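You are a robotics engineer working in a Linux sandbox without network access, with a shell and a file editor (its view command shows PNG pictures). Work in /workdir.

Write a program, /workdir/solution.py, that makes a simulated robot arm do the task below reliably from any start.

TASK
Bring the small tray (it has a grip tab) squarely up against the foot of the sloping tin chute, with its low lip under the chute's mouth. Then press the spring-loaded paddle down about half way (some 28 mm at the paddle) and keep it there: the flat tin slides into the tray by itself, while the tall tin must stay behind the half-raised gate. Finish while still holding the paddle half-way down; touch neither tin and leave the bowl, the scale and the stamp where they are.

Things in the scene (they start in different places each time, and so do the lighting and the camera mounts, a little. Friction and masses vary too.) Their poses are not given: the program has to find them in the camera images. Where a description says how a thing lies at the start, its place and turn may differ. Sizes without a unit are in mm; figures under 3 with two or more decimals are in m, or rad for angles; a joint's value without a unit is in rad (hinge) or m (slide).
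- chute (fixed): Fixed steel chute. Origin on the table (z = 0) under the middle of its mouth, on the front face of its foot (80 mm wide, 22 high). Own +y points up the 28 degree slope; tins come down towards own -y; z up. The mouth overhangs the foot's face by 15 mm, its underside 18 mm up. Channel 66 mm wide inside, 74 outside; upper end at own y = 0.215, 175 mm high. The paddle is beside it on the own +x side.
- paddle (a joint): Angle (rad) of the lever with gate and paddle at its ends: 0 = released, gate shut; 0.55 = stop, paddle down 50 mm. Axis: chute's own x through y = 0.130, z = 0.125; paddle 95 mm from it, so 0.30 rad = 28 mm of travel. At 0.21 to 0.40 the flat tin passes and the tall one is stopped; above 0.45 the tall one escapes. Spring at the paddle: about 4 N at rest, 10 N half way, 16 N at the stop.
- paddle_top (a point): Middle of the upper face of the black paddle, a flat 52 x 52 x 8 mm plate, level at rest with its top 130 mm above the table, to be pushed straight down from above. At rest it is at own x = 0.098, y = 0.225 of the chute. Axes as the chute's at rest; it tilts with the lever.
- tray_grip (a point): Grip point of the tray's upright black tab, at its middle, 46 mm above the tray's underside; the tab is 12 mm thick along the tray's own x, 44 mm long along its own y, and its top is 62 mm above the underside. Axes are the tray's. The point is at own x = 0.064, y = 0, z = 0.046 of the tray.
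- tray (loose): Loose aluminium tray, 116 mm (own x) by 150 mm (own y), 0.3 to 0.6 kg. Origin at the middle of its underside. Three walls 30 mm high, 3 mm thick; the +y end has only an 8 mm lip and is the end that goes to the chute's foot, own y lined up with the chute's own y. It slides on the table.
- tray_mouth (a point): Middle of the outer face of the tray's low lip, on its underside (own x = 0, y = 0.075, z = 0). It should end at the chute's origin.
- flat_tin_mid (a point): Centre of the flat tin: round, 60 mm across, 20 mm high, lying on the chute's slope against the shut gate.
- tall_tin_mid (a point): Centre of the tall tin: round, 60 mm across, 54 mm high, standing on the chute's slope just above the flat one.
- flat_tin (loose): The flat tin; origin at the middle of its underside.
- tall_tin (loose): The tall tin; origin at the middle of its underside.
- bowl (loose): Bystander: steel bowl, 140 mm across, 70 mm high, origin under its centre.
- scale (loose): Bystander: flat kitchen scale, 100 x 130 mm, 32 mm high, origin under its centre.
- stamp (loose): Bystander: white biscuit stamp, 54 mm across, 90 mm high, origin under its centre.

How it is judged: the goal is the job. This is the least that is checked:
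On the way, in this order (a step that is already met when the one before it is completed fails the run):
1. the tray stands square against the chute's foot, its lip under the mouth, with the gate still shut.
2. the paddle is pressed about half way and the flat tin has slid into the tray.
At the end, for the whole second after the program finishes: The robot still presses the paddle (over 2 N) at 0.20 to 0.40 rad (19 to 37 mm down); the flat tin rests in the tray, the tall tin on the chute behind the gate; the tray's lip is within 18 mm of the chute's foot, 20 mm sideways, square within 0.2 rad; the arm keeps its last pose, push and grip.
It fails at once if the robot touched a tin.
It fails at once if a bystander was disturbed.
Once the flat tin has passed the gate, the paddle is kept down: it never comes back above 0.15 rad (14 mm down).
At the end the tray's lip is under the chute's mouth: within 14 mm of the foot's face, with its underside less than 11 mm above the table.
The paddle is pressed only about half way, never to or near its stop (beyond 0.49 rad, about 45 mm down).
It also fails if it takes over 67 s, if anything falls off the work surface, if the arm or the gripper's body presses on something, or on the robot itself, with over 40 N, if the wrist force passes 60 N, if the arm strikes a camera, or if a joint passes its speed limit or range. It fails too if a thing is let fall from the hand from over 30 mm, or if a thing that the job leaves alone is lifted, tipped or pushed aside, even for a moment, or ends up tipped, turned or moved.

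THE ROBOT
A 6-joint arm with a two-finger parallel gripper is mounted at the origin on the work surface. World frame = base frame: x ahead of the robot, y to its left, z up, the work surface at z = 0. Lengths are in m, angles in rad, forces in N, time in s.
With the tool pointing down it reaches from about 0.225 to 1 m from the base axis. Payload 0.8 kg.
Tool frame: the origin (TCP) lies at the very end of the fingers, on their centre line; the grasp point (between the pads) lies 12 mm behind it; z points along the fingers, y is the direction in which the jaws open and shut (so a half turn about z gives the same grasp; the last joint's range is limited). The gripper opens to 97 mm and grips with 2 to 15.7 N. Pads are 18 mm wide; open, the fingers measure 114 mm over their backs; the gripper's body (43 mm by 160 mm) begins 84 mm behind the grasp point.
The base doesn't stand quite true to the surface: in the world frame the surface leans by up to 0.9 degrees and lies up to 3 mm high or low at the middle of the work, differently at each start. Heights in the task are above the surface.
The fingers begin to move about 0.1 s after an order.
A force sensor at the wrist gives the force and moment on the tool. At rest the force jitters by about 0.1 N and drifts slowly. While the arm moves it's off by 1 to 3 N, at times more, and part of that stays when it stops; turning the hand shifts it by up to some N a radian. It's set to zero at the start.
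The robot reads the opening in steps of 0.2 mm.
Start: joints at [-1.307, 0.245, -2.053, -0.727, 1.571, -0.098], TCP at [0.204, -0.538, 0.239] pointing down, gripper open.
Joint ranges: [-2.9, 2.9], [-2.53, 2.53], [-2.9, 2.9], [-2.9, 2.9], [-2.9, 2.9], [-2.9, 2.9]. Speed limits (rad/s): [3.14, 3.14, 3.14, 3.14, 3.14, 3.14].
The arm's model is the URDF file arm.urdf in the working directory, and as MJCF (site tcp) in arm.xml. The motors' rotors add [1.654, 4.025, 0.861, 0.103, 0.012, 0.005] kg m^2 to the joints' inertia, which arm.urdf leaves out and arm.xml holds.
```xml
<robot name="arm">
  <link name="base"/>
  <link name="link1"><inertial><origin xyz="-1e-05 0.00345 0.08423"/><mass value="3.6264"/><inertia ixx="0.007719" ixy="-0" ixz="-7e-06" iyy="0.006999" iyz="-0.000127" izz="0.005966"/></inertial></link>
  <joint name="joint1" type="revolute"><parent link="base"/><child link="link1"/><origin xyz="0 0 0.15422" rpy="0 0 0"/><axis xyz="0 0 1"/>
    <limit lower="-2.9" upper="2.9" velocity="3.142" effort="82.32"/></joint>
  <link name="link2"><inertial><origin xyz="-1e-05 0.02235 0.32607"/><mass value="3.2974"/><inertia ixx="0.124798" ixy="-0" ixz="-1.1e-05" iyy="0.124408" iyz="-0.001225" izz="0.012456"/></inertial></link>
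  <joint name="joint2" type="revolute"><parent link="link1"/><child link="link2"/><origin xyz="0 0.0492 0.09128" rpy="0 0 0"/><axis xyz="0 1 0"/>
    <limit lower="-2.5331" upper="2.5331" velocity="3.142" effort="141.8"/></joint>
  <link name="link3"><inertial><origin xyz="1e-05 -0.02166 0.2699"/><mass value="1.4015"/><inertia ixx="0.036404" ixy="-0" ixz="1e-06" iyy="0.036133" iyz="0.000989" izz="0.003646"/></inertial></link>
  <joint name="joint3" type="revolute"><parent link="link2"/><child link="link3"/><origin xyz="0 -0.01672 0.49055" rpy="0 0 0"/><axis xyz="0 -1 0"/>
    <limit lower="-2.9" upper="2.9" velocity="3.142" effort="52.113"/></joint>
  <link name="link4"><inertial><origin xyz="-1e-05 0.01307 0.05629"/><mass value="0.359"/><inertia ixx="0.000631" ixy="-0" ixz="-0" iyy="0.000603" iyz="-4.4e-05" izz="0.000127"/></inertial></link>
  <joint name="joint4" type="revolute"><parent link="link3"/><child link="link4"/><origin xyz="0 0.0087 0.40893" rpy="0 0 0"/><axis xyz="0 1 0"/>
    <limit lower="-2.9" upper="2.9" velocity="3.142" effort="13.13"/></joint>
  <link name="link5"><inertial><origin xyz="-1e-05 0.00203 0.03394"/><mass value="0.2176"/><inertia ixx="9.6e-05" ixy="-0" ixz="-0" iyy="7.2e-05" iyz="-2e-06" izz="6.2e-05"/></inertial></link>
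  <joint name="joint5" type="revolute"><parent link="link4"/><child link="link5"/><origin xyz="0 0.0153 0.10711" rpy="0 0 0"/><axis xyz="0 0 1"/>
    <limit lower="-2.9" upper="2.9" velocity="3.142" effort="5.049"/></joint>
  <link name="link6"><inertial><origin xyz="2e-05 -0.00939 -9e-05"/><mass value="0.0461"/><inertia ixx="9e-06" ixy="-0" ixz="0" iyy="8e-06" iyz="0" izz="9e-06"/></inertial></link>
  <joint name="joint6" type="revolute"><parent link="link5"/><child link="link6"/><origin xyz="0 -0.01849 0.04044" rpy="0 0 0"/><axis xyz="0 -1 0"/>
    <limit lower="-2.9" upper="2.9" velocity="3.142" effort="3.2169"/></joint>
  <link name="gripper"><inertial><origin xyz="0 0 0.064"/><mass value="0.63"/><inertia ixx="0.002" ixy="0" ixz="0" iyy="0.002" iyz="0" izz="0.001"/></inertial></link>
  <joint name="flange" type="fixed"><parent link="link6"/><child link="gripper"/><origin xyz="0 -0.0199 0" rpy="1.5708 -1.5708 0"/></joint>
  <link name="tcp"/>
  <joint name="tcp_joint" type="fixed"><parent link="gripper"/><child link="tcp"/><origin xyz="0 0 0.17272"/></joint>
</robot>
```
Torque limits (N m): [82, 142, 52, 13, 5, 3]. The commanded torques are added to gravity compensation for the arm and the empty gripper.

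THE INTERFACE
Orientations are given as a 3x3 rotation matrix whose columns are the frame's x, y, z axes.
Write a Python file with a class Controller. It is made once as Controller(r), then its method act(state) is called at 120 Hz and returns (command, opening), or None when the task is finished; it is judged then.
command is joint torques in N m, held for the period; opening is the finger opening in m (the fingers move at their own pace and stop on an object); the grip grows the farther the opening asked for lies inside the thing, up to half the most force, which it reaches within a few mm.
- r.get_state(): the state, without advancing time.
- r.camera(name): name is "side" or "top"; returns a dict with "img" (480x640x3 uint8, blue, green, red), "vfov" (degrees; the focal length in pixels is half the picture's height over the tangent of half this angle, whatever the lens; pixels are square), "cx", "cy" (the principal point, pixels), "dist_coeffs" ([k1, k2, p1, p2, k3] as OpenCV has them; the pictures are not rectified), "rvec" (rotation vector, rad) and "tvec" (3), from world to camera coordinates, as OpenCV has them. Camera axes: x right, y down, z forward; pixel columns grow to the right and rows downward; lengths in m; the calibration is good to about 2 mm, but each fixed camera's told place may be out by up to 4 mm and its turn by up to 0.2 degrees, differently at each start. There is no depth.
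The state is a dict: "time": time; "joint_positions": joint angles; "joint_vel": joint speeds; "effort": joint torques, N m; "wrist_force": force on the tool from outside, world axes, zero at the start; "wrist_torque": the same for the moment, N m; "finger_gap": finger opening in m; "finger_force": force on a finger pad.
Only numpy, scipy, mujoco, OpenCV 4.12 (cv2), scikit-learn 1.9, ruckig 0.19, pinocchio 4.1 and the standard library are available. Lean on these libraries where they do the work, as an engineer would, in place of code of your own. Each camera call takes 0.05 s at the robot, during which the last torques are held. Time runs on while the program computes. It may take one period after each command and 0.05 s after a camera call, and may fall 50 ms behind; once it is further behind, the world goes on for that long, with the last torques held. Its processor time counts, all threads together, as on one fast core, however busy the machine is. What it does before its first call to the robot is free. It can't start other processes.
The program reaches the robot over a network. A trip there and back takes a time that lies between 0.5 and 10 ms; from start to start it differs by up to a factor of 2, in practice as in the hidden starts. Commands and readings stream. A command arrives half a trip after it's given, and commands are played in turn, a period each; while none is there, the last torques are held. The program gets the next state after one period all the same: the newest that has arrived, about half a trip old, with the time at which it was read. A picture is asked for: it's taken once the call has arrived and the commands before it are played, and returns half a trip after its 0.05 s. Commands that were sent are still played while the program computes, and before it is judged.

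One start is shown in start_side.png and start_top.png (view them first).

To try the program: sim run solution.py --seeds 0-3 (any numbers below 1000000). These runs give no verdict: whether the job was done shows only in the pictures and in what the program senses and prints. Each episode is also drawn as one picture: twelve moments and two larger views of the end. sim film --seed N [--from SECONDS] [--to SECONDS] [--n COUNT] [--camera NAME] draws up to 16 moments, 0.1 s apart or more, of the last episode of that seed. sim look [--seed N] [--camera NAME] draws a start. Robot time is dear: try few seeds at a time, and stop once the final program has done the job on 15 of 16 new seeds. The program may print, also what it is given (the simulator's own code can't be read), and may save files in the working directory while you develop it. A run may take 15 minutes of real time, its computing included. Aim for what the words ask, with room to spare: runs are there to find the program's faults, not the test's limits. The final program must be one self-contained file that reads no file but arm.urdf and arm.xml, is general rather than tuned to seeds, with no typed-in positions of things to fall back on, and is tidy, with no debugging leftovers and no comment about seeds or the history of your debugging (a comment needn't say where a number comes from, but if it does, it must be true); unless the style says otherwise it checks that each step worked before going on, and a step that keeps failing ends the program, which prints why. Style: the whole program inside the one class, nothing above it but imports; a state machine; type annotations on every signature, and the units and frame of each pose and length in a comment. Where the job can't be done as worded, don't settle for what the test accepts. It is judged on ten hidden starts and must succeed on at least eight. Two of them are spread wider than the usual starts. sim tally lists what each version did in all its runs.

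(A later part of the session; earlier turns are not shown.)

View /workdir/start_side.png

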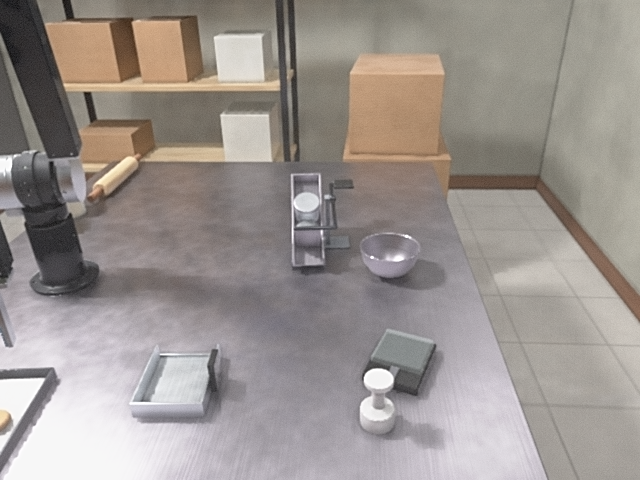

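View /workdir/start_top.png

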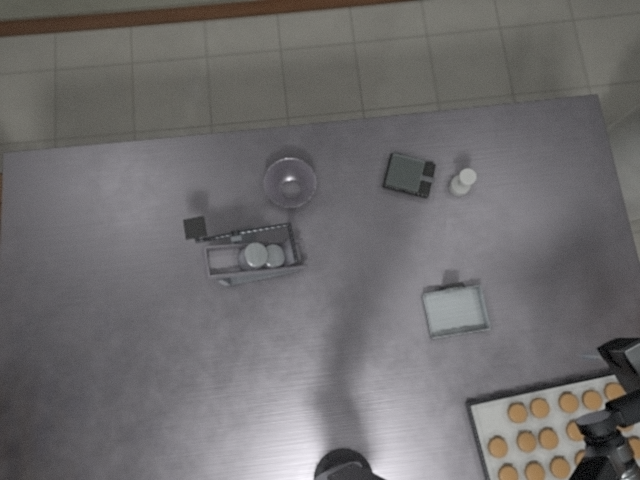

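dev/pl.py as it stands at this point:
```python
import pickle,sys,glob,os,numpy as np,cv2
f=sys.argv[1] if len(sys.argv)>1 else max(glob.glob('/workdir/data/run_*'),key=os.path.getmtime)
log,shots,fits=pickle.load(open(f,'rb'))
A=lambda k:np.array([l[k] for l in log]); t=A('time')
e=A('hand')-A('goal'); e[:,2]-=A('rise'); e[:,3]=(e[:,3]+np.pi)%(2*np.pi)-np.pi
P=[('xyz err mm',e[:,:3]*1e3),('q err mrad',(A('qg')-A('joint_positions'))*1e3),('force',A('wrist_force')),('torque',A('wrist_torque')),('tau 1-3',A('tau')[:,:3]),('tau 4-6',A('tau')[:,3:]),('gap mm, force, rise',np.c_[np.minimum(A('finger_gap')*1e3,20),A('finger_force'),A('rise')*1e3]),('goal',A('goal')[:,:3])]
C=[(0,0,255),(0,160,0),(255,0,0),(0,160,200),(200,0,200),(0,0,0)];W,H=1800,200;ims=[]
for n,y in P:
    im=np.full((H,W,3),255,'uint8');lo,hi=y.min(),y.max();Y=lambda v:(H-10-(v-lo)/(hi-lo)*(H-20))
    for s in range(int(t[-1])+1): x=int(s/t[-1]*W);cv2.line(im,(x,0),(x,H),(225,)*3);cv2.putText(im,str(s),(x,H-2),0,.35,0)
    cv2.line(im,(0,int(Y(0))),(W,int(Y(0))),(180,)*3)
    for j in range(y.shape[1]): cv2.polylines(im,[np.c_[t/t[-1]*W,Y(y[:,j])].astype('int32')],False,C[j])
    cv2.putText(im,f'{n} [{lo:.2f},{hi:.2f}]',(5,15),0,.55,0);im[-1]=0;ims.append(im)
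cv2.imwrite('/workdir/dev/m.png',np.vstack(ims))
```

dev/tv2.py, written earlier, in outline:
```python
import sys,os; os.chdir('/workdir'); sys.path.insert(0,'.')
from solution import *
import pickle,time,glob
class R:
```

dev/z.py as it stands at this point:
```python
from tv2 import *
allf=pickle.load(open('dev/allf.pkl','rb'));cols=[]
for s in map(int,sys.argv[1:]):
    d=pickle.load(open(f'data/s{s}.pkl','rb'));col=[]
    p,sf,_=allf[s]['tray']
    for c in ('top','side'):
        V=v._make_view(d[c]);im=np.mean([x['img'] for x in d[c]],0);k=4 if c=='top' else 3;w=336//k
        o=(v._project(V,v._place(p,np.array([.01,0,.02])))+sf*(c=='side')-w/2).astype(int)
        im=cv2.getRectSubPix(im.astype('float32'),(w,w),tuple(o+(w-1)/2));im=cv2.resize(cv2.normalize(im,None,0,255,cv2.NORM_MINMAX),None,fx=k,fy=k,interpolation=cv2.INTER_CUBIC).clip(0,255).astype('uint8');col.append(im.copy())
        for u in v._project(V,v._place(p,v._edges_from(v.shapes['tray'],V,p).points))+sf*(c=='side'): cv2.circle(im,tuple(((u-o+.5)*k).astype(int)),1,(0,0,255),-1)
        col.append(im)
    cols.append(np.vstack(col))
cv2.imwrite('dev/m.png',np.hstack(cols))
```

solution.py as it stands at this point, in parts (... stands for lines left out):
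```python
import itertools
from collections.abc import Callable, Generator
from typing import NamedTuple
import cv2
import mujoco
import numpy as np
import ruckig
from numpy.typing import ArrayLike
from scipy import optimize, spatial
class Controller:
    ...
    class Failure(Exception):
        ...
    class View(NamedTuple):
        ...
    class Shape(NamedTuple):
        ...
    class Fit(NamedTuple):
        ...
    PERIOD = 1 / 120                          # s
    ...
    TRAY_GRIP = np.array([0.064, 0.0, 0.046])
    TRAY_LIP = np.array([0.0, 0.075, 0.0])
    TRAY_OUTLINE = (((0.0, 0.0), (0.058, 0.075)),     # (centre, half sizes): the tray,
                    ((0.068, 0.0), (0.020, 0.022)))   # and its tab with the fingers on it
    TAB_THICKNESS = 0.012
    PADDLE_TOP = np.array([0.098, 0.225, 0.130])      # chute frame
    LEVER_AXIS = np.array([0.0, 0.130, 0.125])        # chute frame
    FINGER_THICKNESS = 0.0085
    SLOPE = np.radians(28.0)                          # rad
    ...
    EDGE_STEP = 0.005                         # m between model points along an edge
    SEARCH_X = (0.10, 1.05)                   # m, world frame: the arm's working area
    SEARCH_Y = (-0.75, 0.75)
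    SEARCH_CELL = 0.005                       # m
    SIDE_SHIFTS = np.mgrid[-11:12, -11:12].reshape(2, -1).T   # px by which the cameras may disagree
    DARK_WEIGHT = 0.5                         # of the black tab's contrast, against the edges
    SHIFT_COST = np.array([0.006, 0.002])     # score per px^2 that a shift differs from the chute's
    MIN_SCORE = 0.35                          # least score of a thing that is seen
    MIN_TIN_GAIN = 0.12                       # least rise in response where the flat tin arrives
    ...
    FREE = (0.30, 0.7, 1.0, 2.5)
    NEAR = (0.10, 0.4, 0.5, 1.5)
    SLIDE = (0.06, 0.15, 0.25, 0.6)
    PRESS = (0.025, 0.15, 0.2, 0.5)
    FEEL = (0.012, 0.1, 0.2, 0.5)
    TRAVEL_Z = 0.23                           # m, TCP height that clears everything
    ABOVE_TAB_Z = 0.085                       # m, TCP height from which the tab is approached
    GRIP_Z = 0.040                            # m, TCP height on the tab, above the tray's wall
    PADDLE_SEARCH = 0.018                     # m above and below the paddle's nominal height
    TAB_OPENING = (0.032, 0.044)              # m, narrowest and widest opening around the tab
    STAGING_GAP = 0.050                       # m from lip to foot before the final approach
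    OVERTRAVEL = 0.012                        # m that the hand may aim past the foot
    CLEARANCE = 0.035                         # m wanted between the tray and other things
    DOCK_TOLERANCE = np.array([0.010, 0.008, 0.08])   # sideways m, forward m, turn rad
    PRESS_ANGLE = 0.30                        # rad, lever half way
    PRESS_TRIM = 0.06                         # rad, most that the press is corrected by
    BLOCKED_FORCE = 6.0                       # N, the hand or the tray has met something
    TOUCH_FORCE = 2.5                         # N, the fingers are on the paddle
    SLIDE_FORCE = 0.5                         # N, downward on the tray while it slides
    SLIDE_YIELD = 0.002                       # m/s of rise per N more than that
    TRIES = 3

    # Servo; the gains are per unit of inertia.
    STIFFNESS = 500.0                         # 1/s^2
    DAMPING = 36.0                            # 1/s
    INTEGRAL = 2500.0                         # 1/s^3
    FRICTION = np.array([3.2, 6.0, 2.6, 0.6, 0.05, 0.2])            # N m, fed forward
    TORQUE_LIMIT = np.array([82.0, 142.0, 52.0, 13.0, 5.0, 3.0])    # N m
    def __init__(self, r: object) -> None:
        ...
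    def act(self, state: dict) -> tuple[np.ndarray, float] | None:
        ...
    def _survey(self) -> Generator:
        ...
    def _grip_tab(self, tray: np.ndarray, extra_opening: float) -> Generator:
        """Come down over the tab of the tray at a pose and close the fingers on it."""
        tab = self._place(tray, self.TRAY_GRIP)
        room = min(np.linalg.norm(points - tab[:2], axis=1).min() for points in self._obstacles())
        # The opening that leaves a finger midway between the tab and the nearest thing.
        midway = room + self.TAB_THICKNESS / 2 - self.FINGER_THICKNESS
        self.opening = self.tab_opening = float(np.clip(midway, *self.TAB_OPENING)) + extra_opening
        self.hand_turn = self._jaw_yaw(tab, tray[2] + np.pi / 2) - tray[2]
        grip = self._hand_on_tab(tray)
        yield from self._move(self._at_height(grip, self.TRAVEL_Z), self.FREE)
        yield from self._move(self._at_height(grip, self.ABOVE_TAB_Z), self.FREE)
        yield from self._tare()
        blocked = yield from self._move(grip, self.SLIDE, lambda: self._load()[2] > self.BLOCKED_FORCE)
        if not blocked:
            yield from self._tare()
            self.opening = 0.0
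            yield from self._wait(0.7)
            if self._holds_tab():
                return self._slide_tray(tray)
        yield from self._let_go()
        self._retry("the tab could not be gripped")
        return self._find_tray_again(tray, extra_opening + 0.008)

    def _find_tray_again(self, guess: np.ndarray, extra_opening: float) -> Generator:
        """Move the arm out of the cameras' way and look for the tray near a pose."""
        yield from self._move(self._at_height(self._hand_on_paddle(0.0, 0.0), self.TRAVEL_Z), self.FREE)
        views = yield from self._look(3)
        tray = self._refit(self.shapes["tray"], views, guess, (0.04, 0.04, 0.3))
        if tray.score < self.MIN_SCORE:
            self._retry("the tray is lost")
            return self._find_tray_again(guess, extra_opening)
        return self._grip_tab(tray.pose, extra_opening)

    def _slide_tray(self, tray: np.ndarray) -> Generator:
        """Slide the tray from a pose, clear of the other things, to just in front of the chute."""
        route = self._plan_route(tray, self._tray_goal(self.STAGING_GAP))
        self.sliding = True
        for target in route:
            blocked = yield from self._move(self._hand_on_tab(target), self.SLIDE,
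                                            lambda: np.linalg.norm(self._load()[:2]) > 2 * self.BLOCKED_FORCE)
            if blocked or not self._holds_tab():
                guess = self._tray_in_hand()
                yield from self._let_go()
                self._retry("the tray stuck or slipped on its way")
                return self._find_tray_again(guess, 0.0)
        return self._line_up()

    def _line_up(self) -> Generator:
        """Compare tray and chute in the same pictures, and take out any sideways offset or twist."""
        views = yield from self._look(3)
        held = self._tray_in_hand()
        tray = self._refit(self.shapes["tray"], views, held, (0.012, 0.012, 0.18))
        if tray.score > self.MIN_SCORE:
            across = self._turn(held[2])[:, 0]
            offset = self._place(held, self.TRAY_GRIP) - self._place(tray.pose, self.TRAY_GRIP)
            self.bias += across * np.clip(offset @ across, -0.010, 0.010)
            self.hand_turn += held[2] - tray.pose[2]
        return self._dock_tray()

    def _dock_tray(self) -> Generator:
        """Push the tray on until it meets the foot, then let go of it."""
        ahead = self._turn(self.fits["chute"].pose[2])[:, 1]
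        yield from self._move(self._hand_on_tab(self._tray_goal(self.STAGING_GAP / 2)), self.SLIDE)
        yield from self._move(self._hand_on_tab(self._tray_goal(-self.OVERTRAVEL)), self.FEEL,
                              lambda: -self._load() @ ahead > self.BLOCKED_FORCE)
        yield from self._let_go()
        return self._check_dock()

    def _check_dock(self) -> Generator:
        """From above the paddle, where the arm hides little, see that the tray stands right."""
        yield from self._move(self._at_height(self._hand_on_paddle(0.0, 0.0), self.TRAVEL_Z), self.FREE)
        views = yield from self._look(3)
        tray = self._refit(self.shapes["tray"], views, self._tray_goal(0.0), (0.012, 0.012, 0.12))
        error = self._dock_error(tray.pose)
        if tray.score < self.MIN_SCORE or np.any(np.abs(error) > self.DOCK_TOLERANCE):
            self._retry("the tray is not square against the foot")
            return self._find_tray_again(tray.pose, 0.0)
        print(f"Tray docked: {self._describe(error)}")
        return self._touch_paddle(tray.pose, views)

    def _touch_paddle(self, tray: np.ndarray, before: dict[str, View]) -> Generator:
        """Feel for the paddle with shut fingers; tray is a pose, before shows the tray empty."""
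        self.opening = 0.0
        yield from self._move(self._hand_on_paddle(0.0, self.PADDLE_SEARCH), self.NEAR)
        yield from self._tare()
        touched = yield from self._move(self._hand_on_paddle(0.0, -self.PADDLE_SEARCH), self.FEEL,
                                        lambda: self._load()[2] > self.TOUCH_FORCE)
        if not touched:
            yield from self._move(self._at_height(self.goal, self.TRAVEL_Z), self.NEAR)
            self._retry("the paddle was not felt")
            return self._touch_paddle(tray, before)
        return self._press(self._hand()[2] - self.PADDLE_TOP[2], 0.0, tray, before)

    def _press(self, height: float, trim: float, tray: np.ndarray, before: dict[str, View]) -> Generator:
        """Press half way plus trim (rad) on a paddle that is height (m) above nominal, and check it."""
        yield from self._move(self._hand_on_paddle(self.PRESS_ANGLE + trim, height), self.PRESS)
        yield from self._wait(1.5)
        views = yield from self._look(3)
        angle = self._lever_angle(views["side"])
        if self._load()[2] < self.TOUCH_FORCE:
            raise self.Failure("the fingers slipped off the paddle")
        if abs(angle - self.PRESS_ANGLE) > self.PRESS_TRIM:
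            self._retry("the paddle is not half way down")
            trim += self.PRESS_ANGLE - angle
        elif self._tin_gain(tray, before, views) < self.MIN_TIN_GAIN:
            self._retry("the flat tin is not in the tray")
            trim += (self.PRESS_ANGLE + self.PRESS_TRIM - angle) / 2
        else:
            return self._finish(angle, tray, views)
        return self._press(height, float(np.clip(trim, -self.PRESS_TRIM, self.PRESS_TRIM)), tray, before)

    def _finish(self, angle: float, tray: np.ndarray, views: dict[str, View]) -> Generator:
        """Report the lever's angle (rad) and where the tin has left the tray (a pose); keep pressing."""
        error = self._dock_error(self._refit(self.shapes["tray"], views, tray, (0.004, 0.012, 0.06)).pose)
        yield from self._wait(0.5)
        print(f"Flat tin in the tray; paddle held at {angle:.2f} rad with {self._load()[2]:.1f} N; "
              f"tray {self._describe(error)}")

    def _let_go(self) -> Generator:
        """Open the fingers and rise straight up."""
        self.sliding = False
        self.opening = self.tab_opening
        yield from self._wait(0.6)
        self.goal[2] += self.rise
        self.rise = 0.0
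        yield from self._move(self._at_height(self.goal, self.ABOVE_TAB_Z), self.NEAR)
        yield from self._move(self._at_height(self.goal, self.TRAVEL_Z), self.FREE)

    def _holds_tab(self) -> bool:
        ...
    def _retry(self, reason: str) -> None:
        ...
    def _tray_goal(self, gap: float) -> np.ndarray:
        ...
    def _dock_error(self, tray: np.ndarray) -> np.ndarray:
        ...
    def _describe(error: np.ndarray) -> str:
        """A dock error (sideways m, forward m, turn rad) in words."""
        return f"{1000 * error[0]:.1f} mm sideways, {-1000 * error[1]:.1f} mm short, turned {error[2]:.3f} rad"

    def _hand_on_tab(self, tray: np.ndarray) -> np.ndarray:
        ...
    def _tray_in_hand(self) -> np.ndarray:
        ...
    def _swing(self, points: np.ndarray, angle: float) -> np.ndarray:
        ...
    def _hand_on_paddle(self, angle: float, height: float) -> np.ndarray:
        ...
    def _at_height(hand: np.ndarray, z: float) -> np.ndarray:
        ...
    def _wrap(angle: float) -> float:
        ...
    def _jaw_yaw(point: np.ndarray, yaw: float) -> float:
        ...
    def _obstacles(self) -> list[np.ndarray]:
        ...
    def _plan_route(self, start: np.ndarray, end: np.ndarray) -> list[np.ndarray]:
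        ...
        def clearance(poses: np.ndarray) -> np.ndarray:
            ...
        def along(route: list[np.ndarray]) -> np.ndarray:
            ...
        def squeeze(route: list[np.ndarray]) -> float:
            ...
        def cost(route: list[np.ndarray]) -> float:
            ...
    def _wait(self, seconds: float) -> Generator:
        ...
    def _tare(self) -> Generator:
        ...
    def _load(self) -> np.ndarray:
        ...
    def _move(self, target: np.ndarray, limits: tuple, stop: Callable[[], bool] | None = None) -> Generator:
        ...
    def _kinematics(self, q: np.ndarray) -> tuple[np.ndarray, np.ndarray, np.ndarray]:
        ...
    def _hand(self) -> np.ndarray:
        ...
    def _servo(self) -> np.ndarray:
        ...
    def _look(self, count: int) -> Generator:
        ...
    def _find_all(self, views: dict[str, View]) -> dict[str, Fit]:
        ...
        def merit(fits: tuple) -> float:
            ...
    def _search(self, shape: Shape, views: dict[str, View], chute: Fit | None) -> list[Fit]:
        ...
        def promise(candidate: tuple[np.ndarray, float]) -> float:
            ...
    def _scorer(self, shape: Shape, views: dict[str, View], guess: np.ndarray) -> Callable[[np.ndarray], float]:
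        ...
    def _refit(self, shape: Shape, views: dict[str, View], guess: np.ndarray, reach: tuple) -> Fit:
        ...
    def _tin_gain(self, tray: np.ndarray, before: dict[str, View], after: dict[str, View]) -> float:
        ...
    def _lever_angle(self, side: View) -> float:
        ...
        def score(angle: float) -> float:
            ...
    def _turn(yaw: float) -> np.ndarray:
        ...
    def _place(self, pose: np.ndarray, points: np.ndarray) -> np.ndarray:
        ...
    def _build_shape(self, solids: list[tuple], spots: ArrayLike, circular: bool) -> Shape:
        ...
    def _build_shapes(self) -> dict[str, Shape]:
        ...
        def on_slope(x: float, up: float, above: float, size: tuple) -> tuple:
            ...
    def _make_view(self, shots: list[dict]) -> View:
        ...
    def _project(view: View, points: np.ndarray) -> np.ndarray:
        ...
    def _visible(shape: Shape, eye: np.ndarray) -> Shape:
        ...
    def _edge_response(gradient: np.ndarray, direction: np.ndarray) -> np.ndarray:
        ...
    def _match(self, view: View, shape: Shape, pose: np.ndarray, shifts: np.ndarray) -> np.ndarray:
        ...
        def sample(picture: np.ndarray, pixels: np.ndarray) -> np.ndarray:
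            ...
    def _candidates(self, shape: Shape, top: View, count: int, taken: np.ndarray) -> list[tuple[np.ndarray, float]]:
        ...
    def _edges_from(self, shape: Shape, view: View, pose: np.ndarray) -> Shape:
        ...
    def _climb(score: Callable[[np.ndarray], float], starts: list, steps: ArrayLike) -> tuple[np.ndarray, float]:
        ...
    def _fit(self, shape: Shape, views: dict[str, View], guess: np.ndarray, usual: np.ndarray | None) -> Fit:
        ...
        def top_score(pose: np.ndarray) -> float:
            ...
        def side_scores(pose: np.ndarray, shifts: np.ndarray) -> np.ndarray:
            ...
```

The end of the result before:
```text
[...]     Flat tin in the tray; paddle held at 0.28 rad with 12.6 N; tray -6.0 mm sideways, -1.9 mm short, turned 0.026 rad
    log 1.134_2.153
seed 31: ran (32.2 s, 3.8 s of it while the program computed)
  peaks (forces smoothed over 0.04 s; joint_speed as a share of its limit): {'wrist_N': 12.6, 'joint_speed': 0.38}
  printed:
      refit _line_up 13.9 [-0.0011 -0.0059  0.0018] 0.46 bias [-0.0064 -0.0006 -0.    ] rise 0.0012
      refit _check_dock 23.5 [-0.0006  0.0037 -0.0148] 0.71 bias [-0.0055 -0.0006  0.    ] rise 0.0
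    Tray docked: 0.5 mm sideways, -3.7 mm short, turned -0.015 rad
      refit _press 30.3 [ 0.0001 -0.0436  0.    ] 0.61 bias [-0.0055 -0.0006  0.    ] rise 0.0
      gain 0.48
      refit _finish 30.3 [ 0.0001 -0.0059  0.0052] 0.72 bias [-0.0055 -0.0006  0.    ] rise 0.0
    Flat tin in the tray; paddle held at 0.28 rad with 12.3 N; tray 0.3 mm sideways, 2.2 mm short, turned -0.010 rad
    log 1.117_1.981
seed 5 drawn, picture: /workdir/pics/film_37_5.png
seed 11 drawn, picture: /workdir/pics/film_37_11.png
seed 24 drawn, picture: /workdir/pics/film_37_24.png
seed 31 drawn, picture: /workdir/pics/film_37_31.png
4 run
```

```bash
cd /workdir; python dev/pl.py data/run_1.121_2.114.pkl; cp dev/m.png dev/p.png; cat > dev/t4.py <<'E'
from tv2 import *
rows=[]
for r in sys.argv[1:]:
  log,shots,fits=pickle.load(open(f'data/run_{r}.pkl','rb'))
  v.fits={n:v.Fit(*f) for n,f in fits.items()};row=[]
  for a,g in ((8,.05),(14,0),(20,0)):
    W={c:v._make_view([x for _,n,x in shots[a:a+6] if n==c]) for c in('top','side')}
    f=v._refit(v.shapes['tray'],W,v._tray_goal(g),(.012,.012,.18));p=f.pose;print(r,v._dock_error(p).round(4),round(f.score,2))
    for c in W:
        V=W[c];sf=f.shift*(c=='side');im=np.mean([x['img'] for _,n,x in shots[a:a+6] if n==c],0);k=3;w=110
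        o=(v._project(V,v._place(v._tray_goal(g),np.array([.01,0.03,.02])))+sf-w/2).astype(int)
        im=cv2.getRectSubPix(im.astype('float32'),(w,w),tuple(o+(w-1)/2));im=cv2.resize(cv2.normalize(im,None,0,255,cv2.NORM_MINMAX),None,fx=k,fy=k,interpolation=cv2.INTER_CUBIC).clip(0,255).astype('uint8')
        for u in (v._project(V,v._place(p,v._edges_from(v.shapes['tray'],V,p).points))+sf)[::2]: cv2.circle(im,tuple(((u-o+.5)*k).astype(int)),1,(0,0,255),-1)
        row.append(im)
  rows.append(np.hstack(row))
cv2.imwrite('dev/m.png',np.vstack(rows))
E
python dev/t4.py 1.122_1.992 1.121_2.114 1.134_2.153 1.117_1.981
```

View /workdir/dev/m.png

View /workdir/dev/p.png

```text
1.122_1.992 [ 0.0115 -0.0553 -0.0664] 0.55
1.122_1.992 [-0.0091 -0.005   0.0564] 0.83
1.122_1.992 [-0.01   -0.0039  0.0596] 0.84
1.121_2.114 [-0.0039 -0.0583  0.1251] 0.49
1.121_2.114 [-0.0084 -0.0009  0.006 ] 0.82
1.121_2.114 [-0.0079 -0.0064  0.0016] 0.64
1.134_2.153 [ 0.0053 -0.0506 -0.0551] 0.39
1.134_2.153 [-0.0059  0.0016  0.0245] 0.7
1.134_2.153 [-0.0061  0.002   0.0281] 0.67
1.117_1.981 [ 0.0008 -0.0544 -0.0239] 0.46
1.117_1.981 [ 0.0005  0.0037 -0.0148] 0.71
1.117_1.981 [ 0.0003 -0.0022 -0.0105] 0.72
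```

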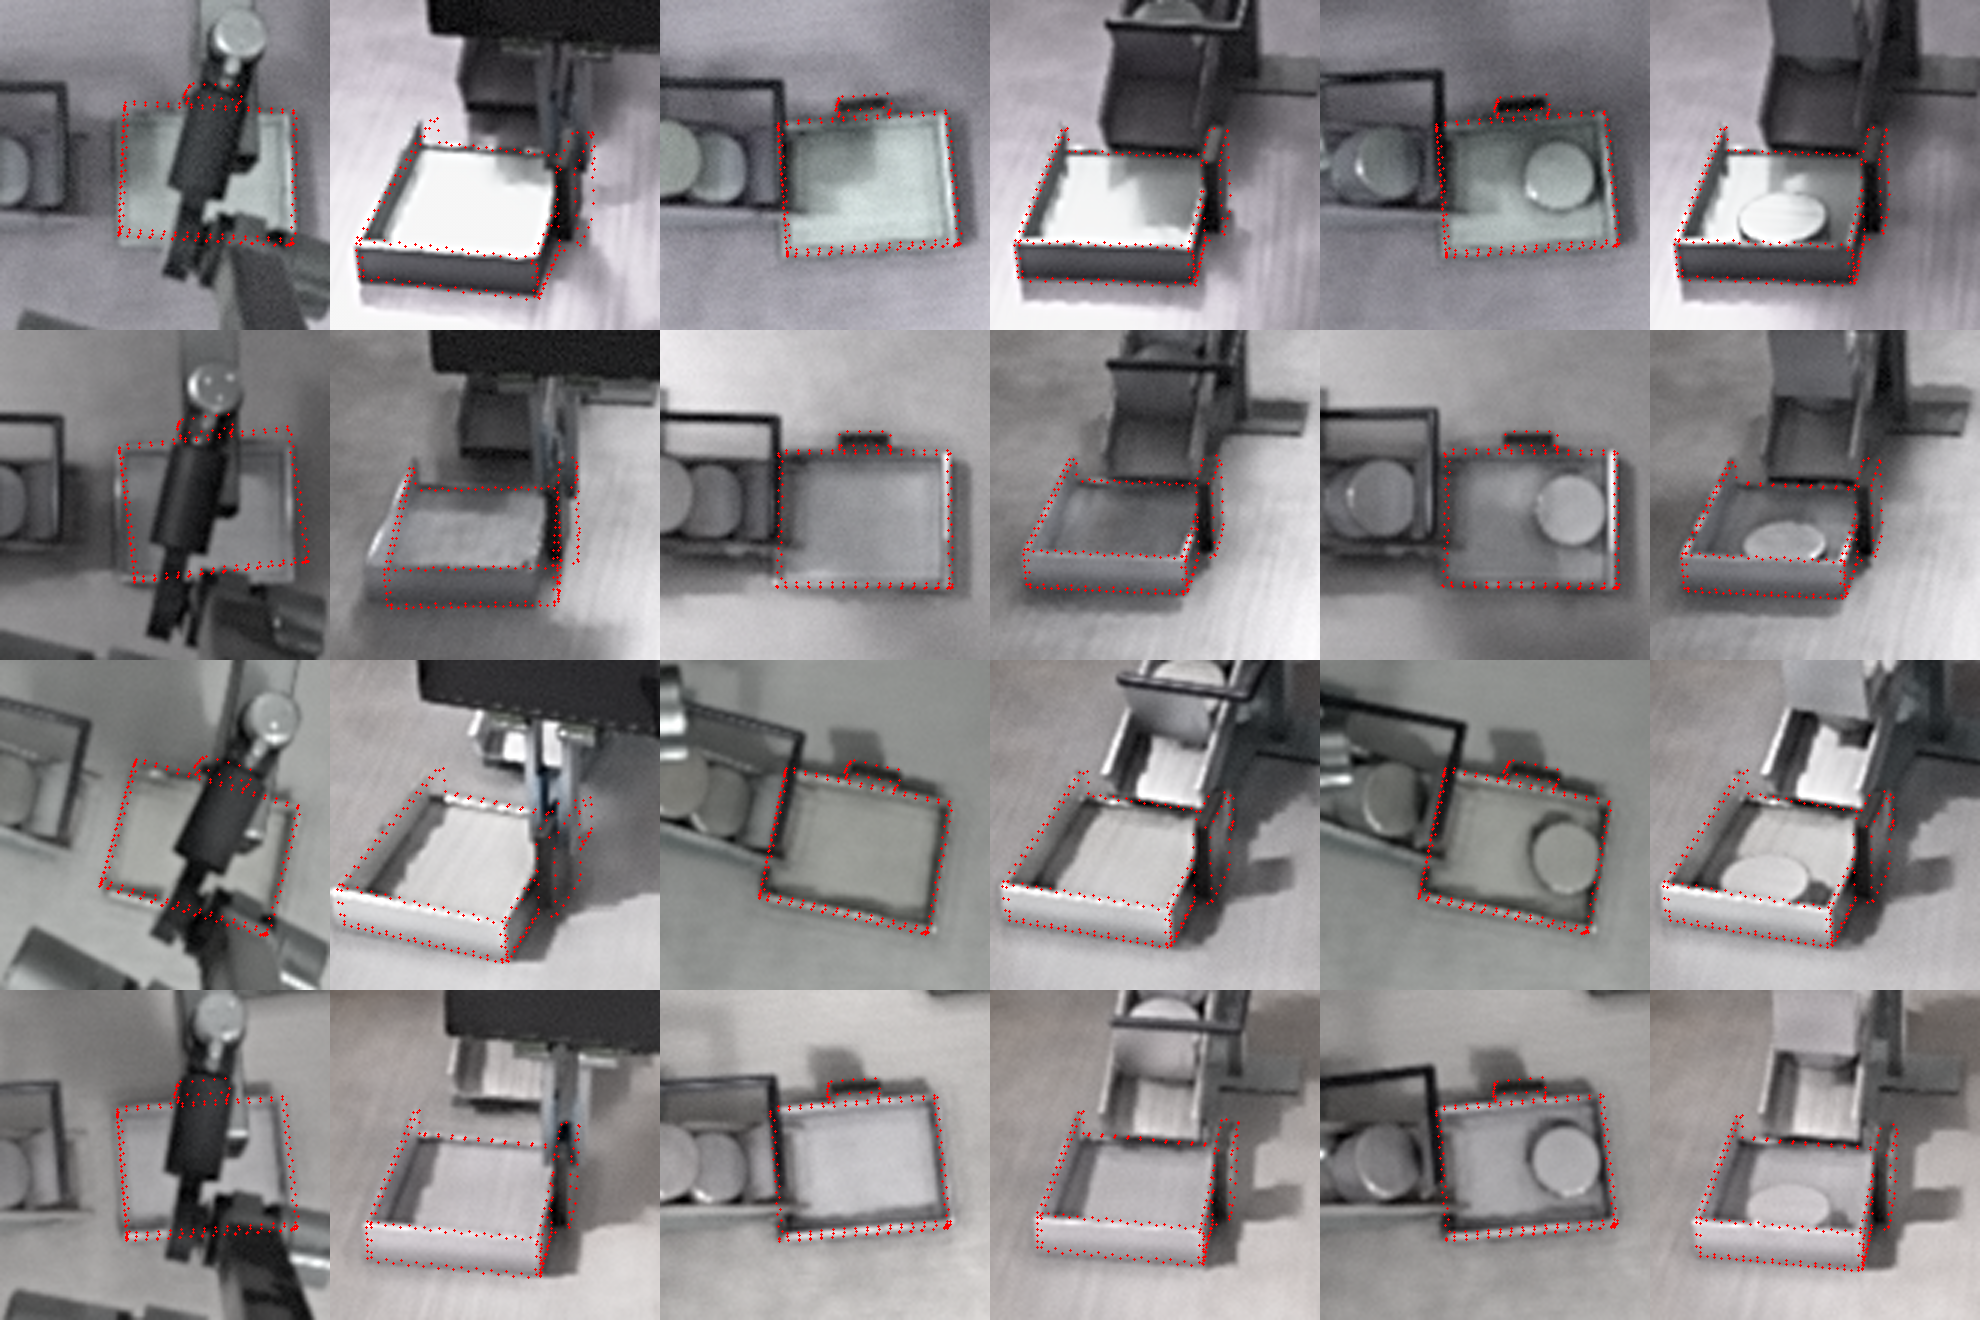

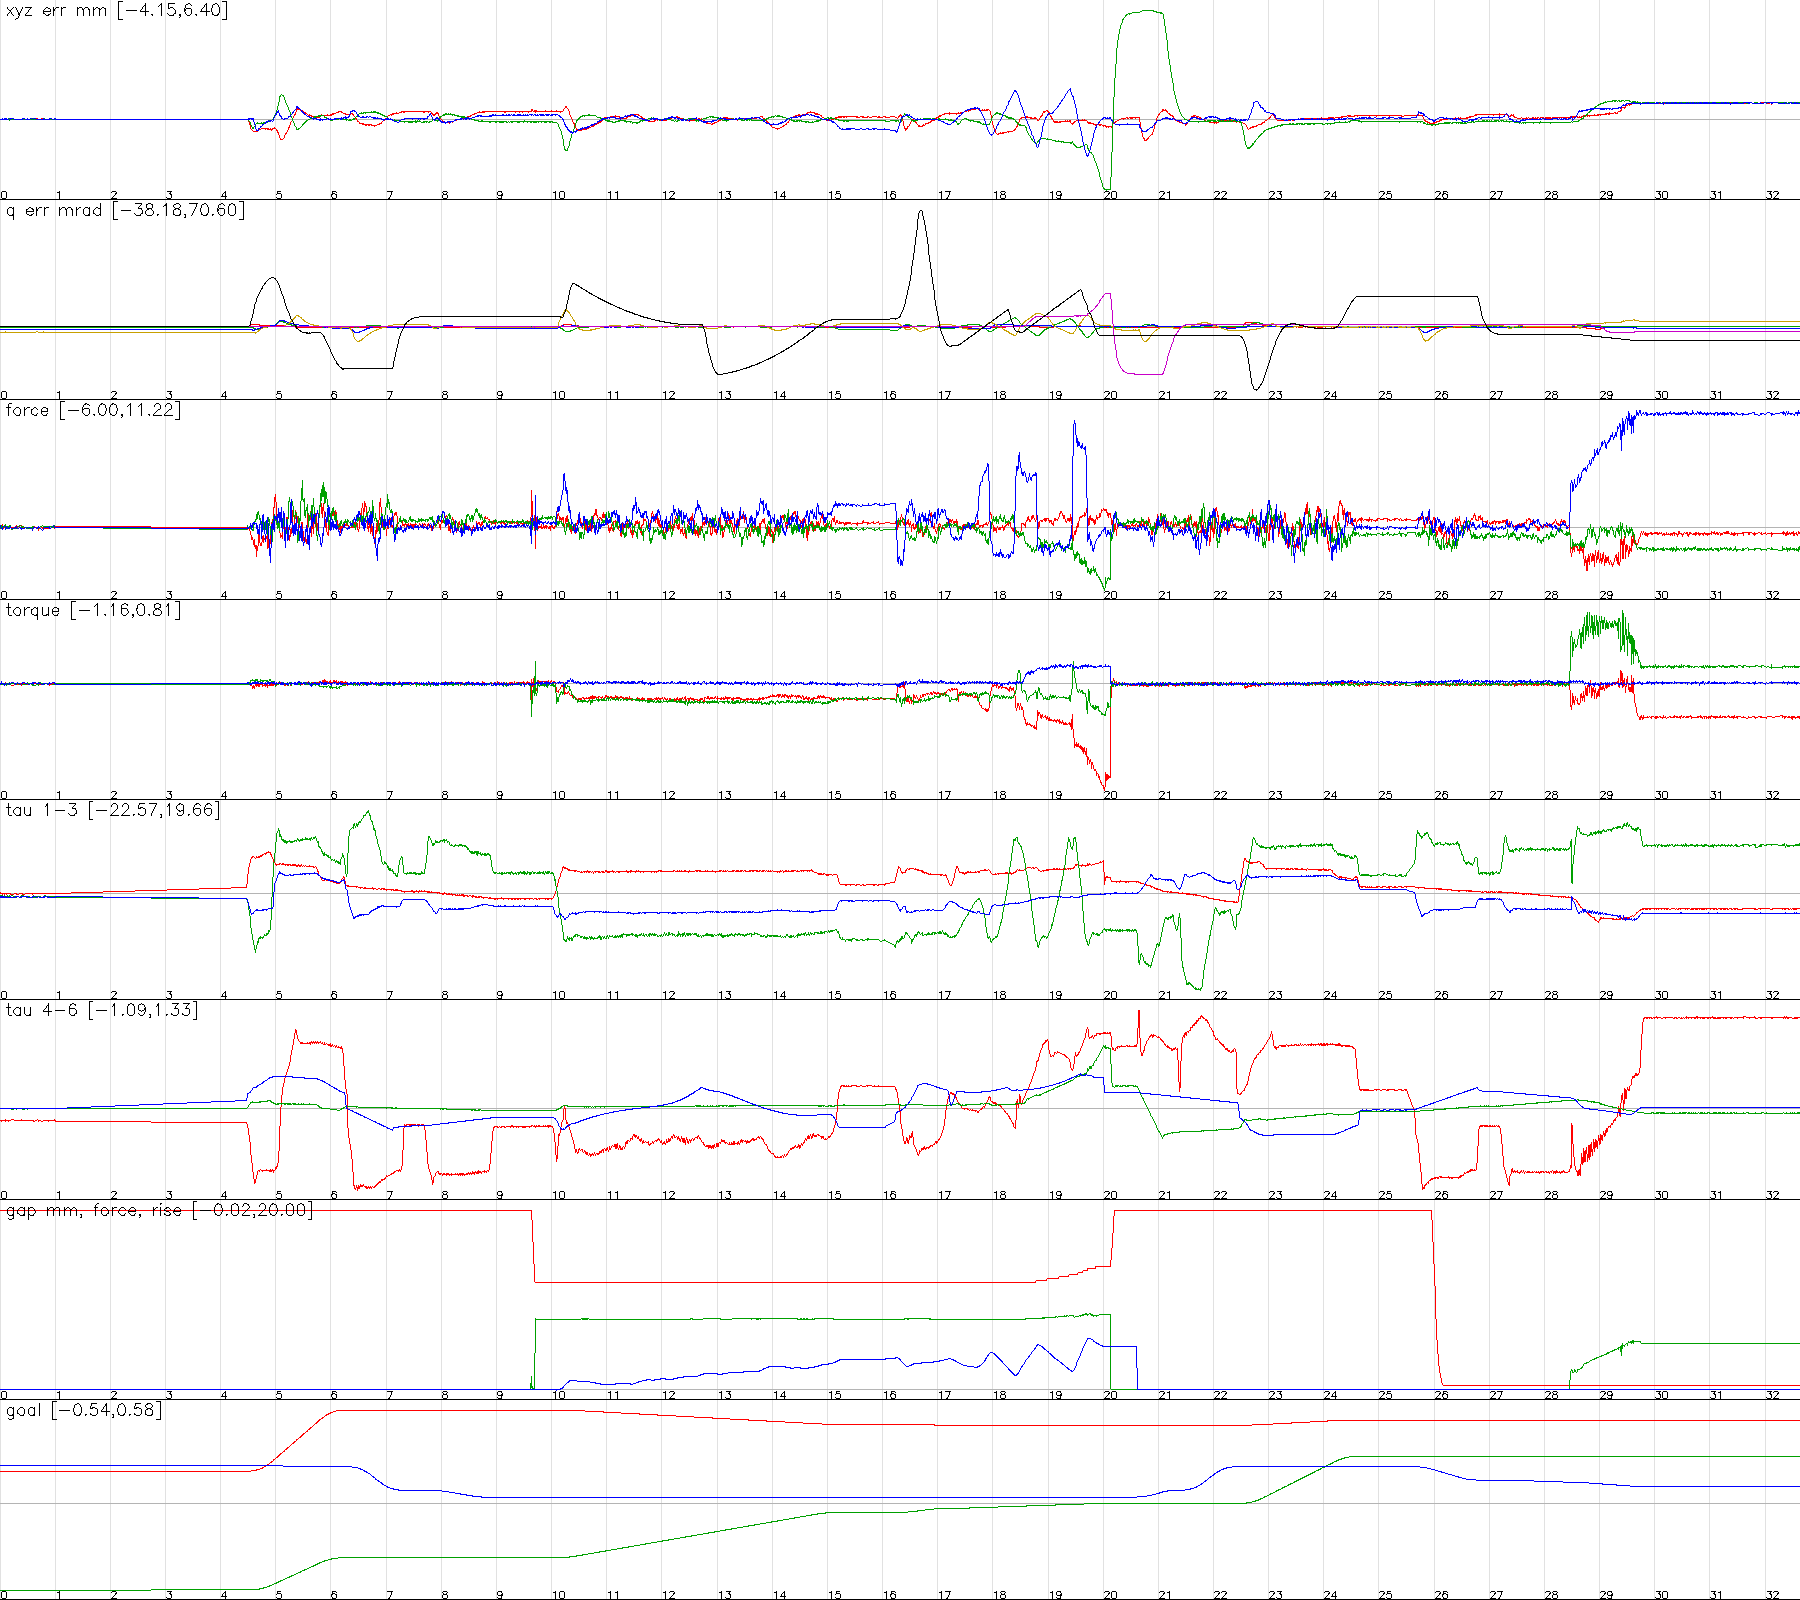

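```bash
cd /workdir; python - <<'E'
s=open('solution.py').read()
def rep(a,b):
    global s
    assert s.count(a)==1,a
    s=s.replace(a,b)
i=s.index("        return self._line_up()");j=s.index("    def _touch_paddle")
s=s[:i]+'''        return self._dock_tray()

    def _dock_tray(self) -> Generator:
        """Push the tray on until it meets the foot, then let go of it."""
        ahead = self._turn(self.fits["chute"].pose[2])[:, 1]
        yield from self._move(self._hand_on_tab(self._tray_goal(self.STAGING_GAP / 2)), self.SLIDE)
        self.sliding = False
        yield from self._tare()
        yield from self._move(self._hand_on_tab(self._tray_goal(-self.OVERTRAVEL)), self.FEEL,
                              lambda: -self._load() @ ahead > self.FOOT_FORCE)
        yield from self._let_go()
        return self._check_dock()

    def _check_dock(self) -> Generator:
        """See that the tray stands square against the foot; if not, dock it again."""
        views = yield from self._look_from_paddle()
        goal = self._tray_goal(0.0)
        tray = self._refit(self.shapes["tray"], views, goal, (0.016, 0.016, 0.12))
        error = self._dock_error(tray.pose)
        if tray.score < self.MIN_SCORE:
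            self._retry("the tray is not at the chute")
            return self._find_tray_again(goal, 0.0)
        if np.any(np.abs(error) > self.DOCK_TOLERANCE):
            self._retry("the tray is not square against the foot")
            # The tab is sideways where the hand put it, so its offset is the cameras' error.
            across = self._turn(goal[2])[:, 0]
            offset = self._place(goal, self.TRAY_GRIP) - self._place(tray.pose, self.TRAY_GRIP)
            self.bias += across * (offset @ across)
            return self._grip_tab(tray.pose, 0.0)
        print(f"Tray docked: {self._describe(error)}")
        return self._touch_paddle(tray.pose, views)

'''+s[j:]
rep('''        """Move the arm out of the cameras' way and look for the tray near a pose."""
        yield from self._move(self._at_height(self._hand_on_paddle(0.0, 0.0), self.TRAVEL_Z), self.FREE)
        views = yield from self._look(3)
''','''        """Look for the tray near a pose, to grip it anew with extra_opening (m)."""
        views = yield from self._look_from_paddle()
''')
rep('''"""Come down over the tab of the tray at a pose and close the fingers on it."""''','''"""Come down over the tab of the tray at a pose, extra_opening (m) wider, and grip it."""''')
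rep('''    def _let_go(''','''    # ---------------------------------------------------------------- steps that the states share

    def _look_from_paddle(self) -> Generator:
        """Park above the paddle, where the arm leaves the tray in sight; returns the views."""
        yield from self._move(self._at_height(self._hand_on_paddle(0.0, 0.0), self.TRAVEL_Z), self.FREE)
        return (yield from self._look(3))

    def _let_go(''')
rep("OVERTRAVEL = 0.012","OVERTRAVEL = 0.018")
rep("[0.010, 0.008, 0.08]","[0.009, 0.008, 0.07]")
rep("    TOUCH_FORCE =","    FOOT_FORCE = 5.0                          # N, the tray is seated against the foot\n    TOUCH_FORCE =")
rep("    PRESS_TRIM =","    PRESS_GIVE = 0.002                        # m that the arm gives under the spring\n    PRESS_TRIM =")
rep("self._hand_on_paddle(self.PRESS_ANGLE + trim, height), self.PRESS)","self._hand_on_paddle(self.PRESS_ANGLE + trim, height - self.PRESS_GIVE), self.PRESS)")
rep("lambda: np.linalg.norm(self._load()[:2]) > 2 * self.BLOCKED_FORCE","lambda: np.linalg.norm(self._load()[:2]) > self.STUCK_FORCE")
rep("# N, the hand or the tray has met something","# N, a finger has come down on something\n    STUCK_FORCE = 10.0                        # N, the sliding tray has run into something")
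rep('''        return f"{1000 * error[0]:.1f} mm sideways, {-1000 * error[1]:.1f} mm short, turned {error[2]:.3f} rad"''','''        return f"lip at x {1000 * error[0]:+.1f} mm, y {1000 * error[1]:+.1f} mm of the chute, turned {error[2]:+.3f} rad"''')
open('solution.py','w').write(s)
E
cat > dev/t5.py <<'E'
from tv2 import *
allf=pickle.load(open('dev/allf.pkl','rb'));rng=np.random.default_rng(0)
P={n:np.array([f[n][0] for f in allf.values()]) for n in allf[0]}
P['scale'][:,2]=(P['scale'][:,2]+1.57)%np.pi-1.57
for n in P: print(n,P[n].min(0).round(2),P[n].max(0).round(2))
from scipy.spatial import KDTree,Delaunay
cnt=dict(n=0,det=0,fail=0)
while cnt['n']<300:
    v.fits={n:v.Fit((p.max(0)+p.min(0))/2+1.4*(p.max(0)-p.min(0))/2*rng.uniform(-1,1,3),np.zeros(2),1) for n,p in P.items()}
    ob=np.vstack(v._obstacles()); T=v._place(v.fits['tray'].pose,v.shapes['tray'].points)[:,:2]
    if KDTree(ob).query(T)[0].min()<.015 or (Delaunay(T).find_simplex(ob)>=0).any(): continue
    by=np.vstack(v._obstacles()[1:])
    if min(KDTree(by).query(v._place(v._tray_goal(g),v.shapes['tray'].points)[:,:2])[0].min() for g in (0,))<.03: continue
    cnt['n']+=1
    try: cnt['det']+=len(v._plan_route(v.fits['tray'].pose,v._tray_goal(.05)))-1
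    except v.Failure: cnt['fail']+=1; print(v._dock_error(v.fits['tray'].pose).round(3))
print(cnt)
E
python dev/t5.py
cat > dev/fault.py <<'E'
_L=Controller
class Controller(_L):
    def _dock_tray(s):
        if not hasattr(s,'f'): s.f=1; s.bias+=[.012,0,0]
        return super()._dock_tray()
    def _grip_tab(s,tray,e):
        if not hasattr(s,'g'): s.g=1; tray=tray+[-.024,0,0]
        return super()._grip_tab(tray,e)
E
cat solution.py dev/wrap.py > dev/trial.py; cat dev/trial.py dev/fault.py > dev/trial_fault.py; sim run dev/trial.py --seeds 13,24; sim run dev/trial_fault.py --seeds 3
```

```text
chute [ 0.41 -0.09 -0.2 ] [0.57 0.13 0.18]
tray [ 0.37 -0.41 -0.38] [ 0.61 -0.18  0.38]
bowl [ 0.73 -0.03  0.  ] [0.83 0.07 0.  ]
scale [ 0.71 -0.26 -0.41] [ 0.79 -0.18  0.51]
stamp [ 0.64 -0.42  0.  ] [ 0.72 -0.32  0.  ]
{'n': 300, 'det': 36, 'fail': 0}
seed 13: ran (28.28 s, 2.84 s of it while the program computed)
  peaks (forces smoothed over 0.04 s; joint_speed as a share of its limit): {'wrist_N': 13.74, 'joint_speed': 0.4}
  printed:
      refit _check_dock 19.3 [ 0.0017 -0.0026  0.0059] 0.82 bias [-0.0008 -0.0001  0.    ] rise 0.0
    Tray docked: lip at x +1.6 mm, y -2.4 mm of the chute, turned +0.006 rad
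      refit _press 26.4 [-0.0045 -0.0403  0.    ] 0.57 bias [-0.0008 -0.0001  0.    ] rise 0.0
      gain 0.52
      refit _finish 26.4 [-0.0002 -0.0009  0.0082] 0.78 bias [-0.0008 -0.0001  0.    ] rise 0.0
    Flat tin in the tray; paddle held at 0.30 rad with 13.0 N; tray lip at x +0.8 mm, y -3.3 mm of the chute, turned +0.014 rad
    log 1.149_2.114
seed 24: ran (33.36 s, 3.9 s of it while the program computed)
  peaks (forces smoothed over 0.04 s; joint_speed as a share of its limit): {'wrist_N': 12.04, 'joint_speed': 0.41}
  printed:
      refit _check_dock 24.7 [-0.0019 -0.0013  0.0081] 0.79 bias [0.0005 0.     0.    ] rise 0.0
    Tray docked: lip at x -2.5 mm, y -1.3 mm of the chute, turned +0.008 rad
      refit _press 31.5 [ 0.003  -0.0415  0.    ] 0.82 bias [0.0005 0.     0.    ] rise 0.0
      gain 0.68
      refit _finish 31.5 [ 0.     -0.0048 -0.0006] 0.65 bias [0.0005 0.     0.    ] rise 0.0
    Flat tin in the tray; paddle held at 0.29 rad with 11.8 N; tray lip at x -2.4 mm, y -6.1 mm of the chute, turned +0.008 rad
    log 1.121_2.114
seed 13 drawn, picture: /workdir/pics/film_39_13.png
seed 24 drawn, picture: /workdir/pics/film_39_24.png
2 run
seed 3: ran (42.25 s, 5.12 s of it while the program computed)
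  peaks (forces smoothed over 0.04 s; joint_speed as a share of its limit): {'wrist_N': 16.57, 'joint_speed': 0.34}
  printed:
    Trying again: the tab could not be gripped
      refit _find_tray_again 13.4 [ 0.0244 -0.0005  0.0114] 0.87 bias [0.0009 0.0001 0.    ] rise 0.0
      refit _check_dock 33.2 [0.0116 0.0003 0.0352] 0.81 bias [0.0129 0.0001 0.    ] rise 0.0
    Tray docked: lip at x +8.9 mm, y -0.2 mm of the chute, turned +0.035 rad
      refit _press 40.3 [-0.0084 -0.0421  0.    ] 0.64 bias [0.0129 0.0001 0.    ] rise 0.0
      gain 0.48
      refit _finish 40.3 [ 0.0004  0.0006 -0.0069] 0.76 bias [0.0129 0.0001 0.    ] rise 0.0
    Flat tin in the tray; paddle held at 0.31 rad with 13.9 N; tray lip at x +9.8 mm, y +0.4 mm of the chute, turned +0.028 rad
    log 1.135_2.196
seed 3 drawn, picture: /workdir/pics/film_40_3.png
1 run
```

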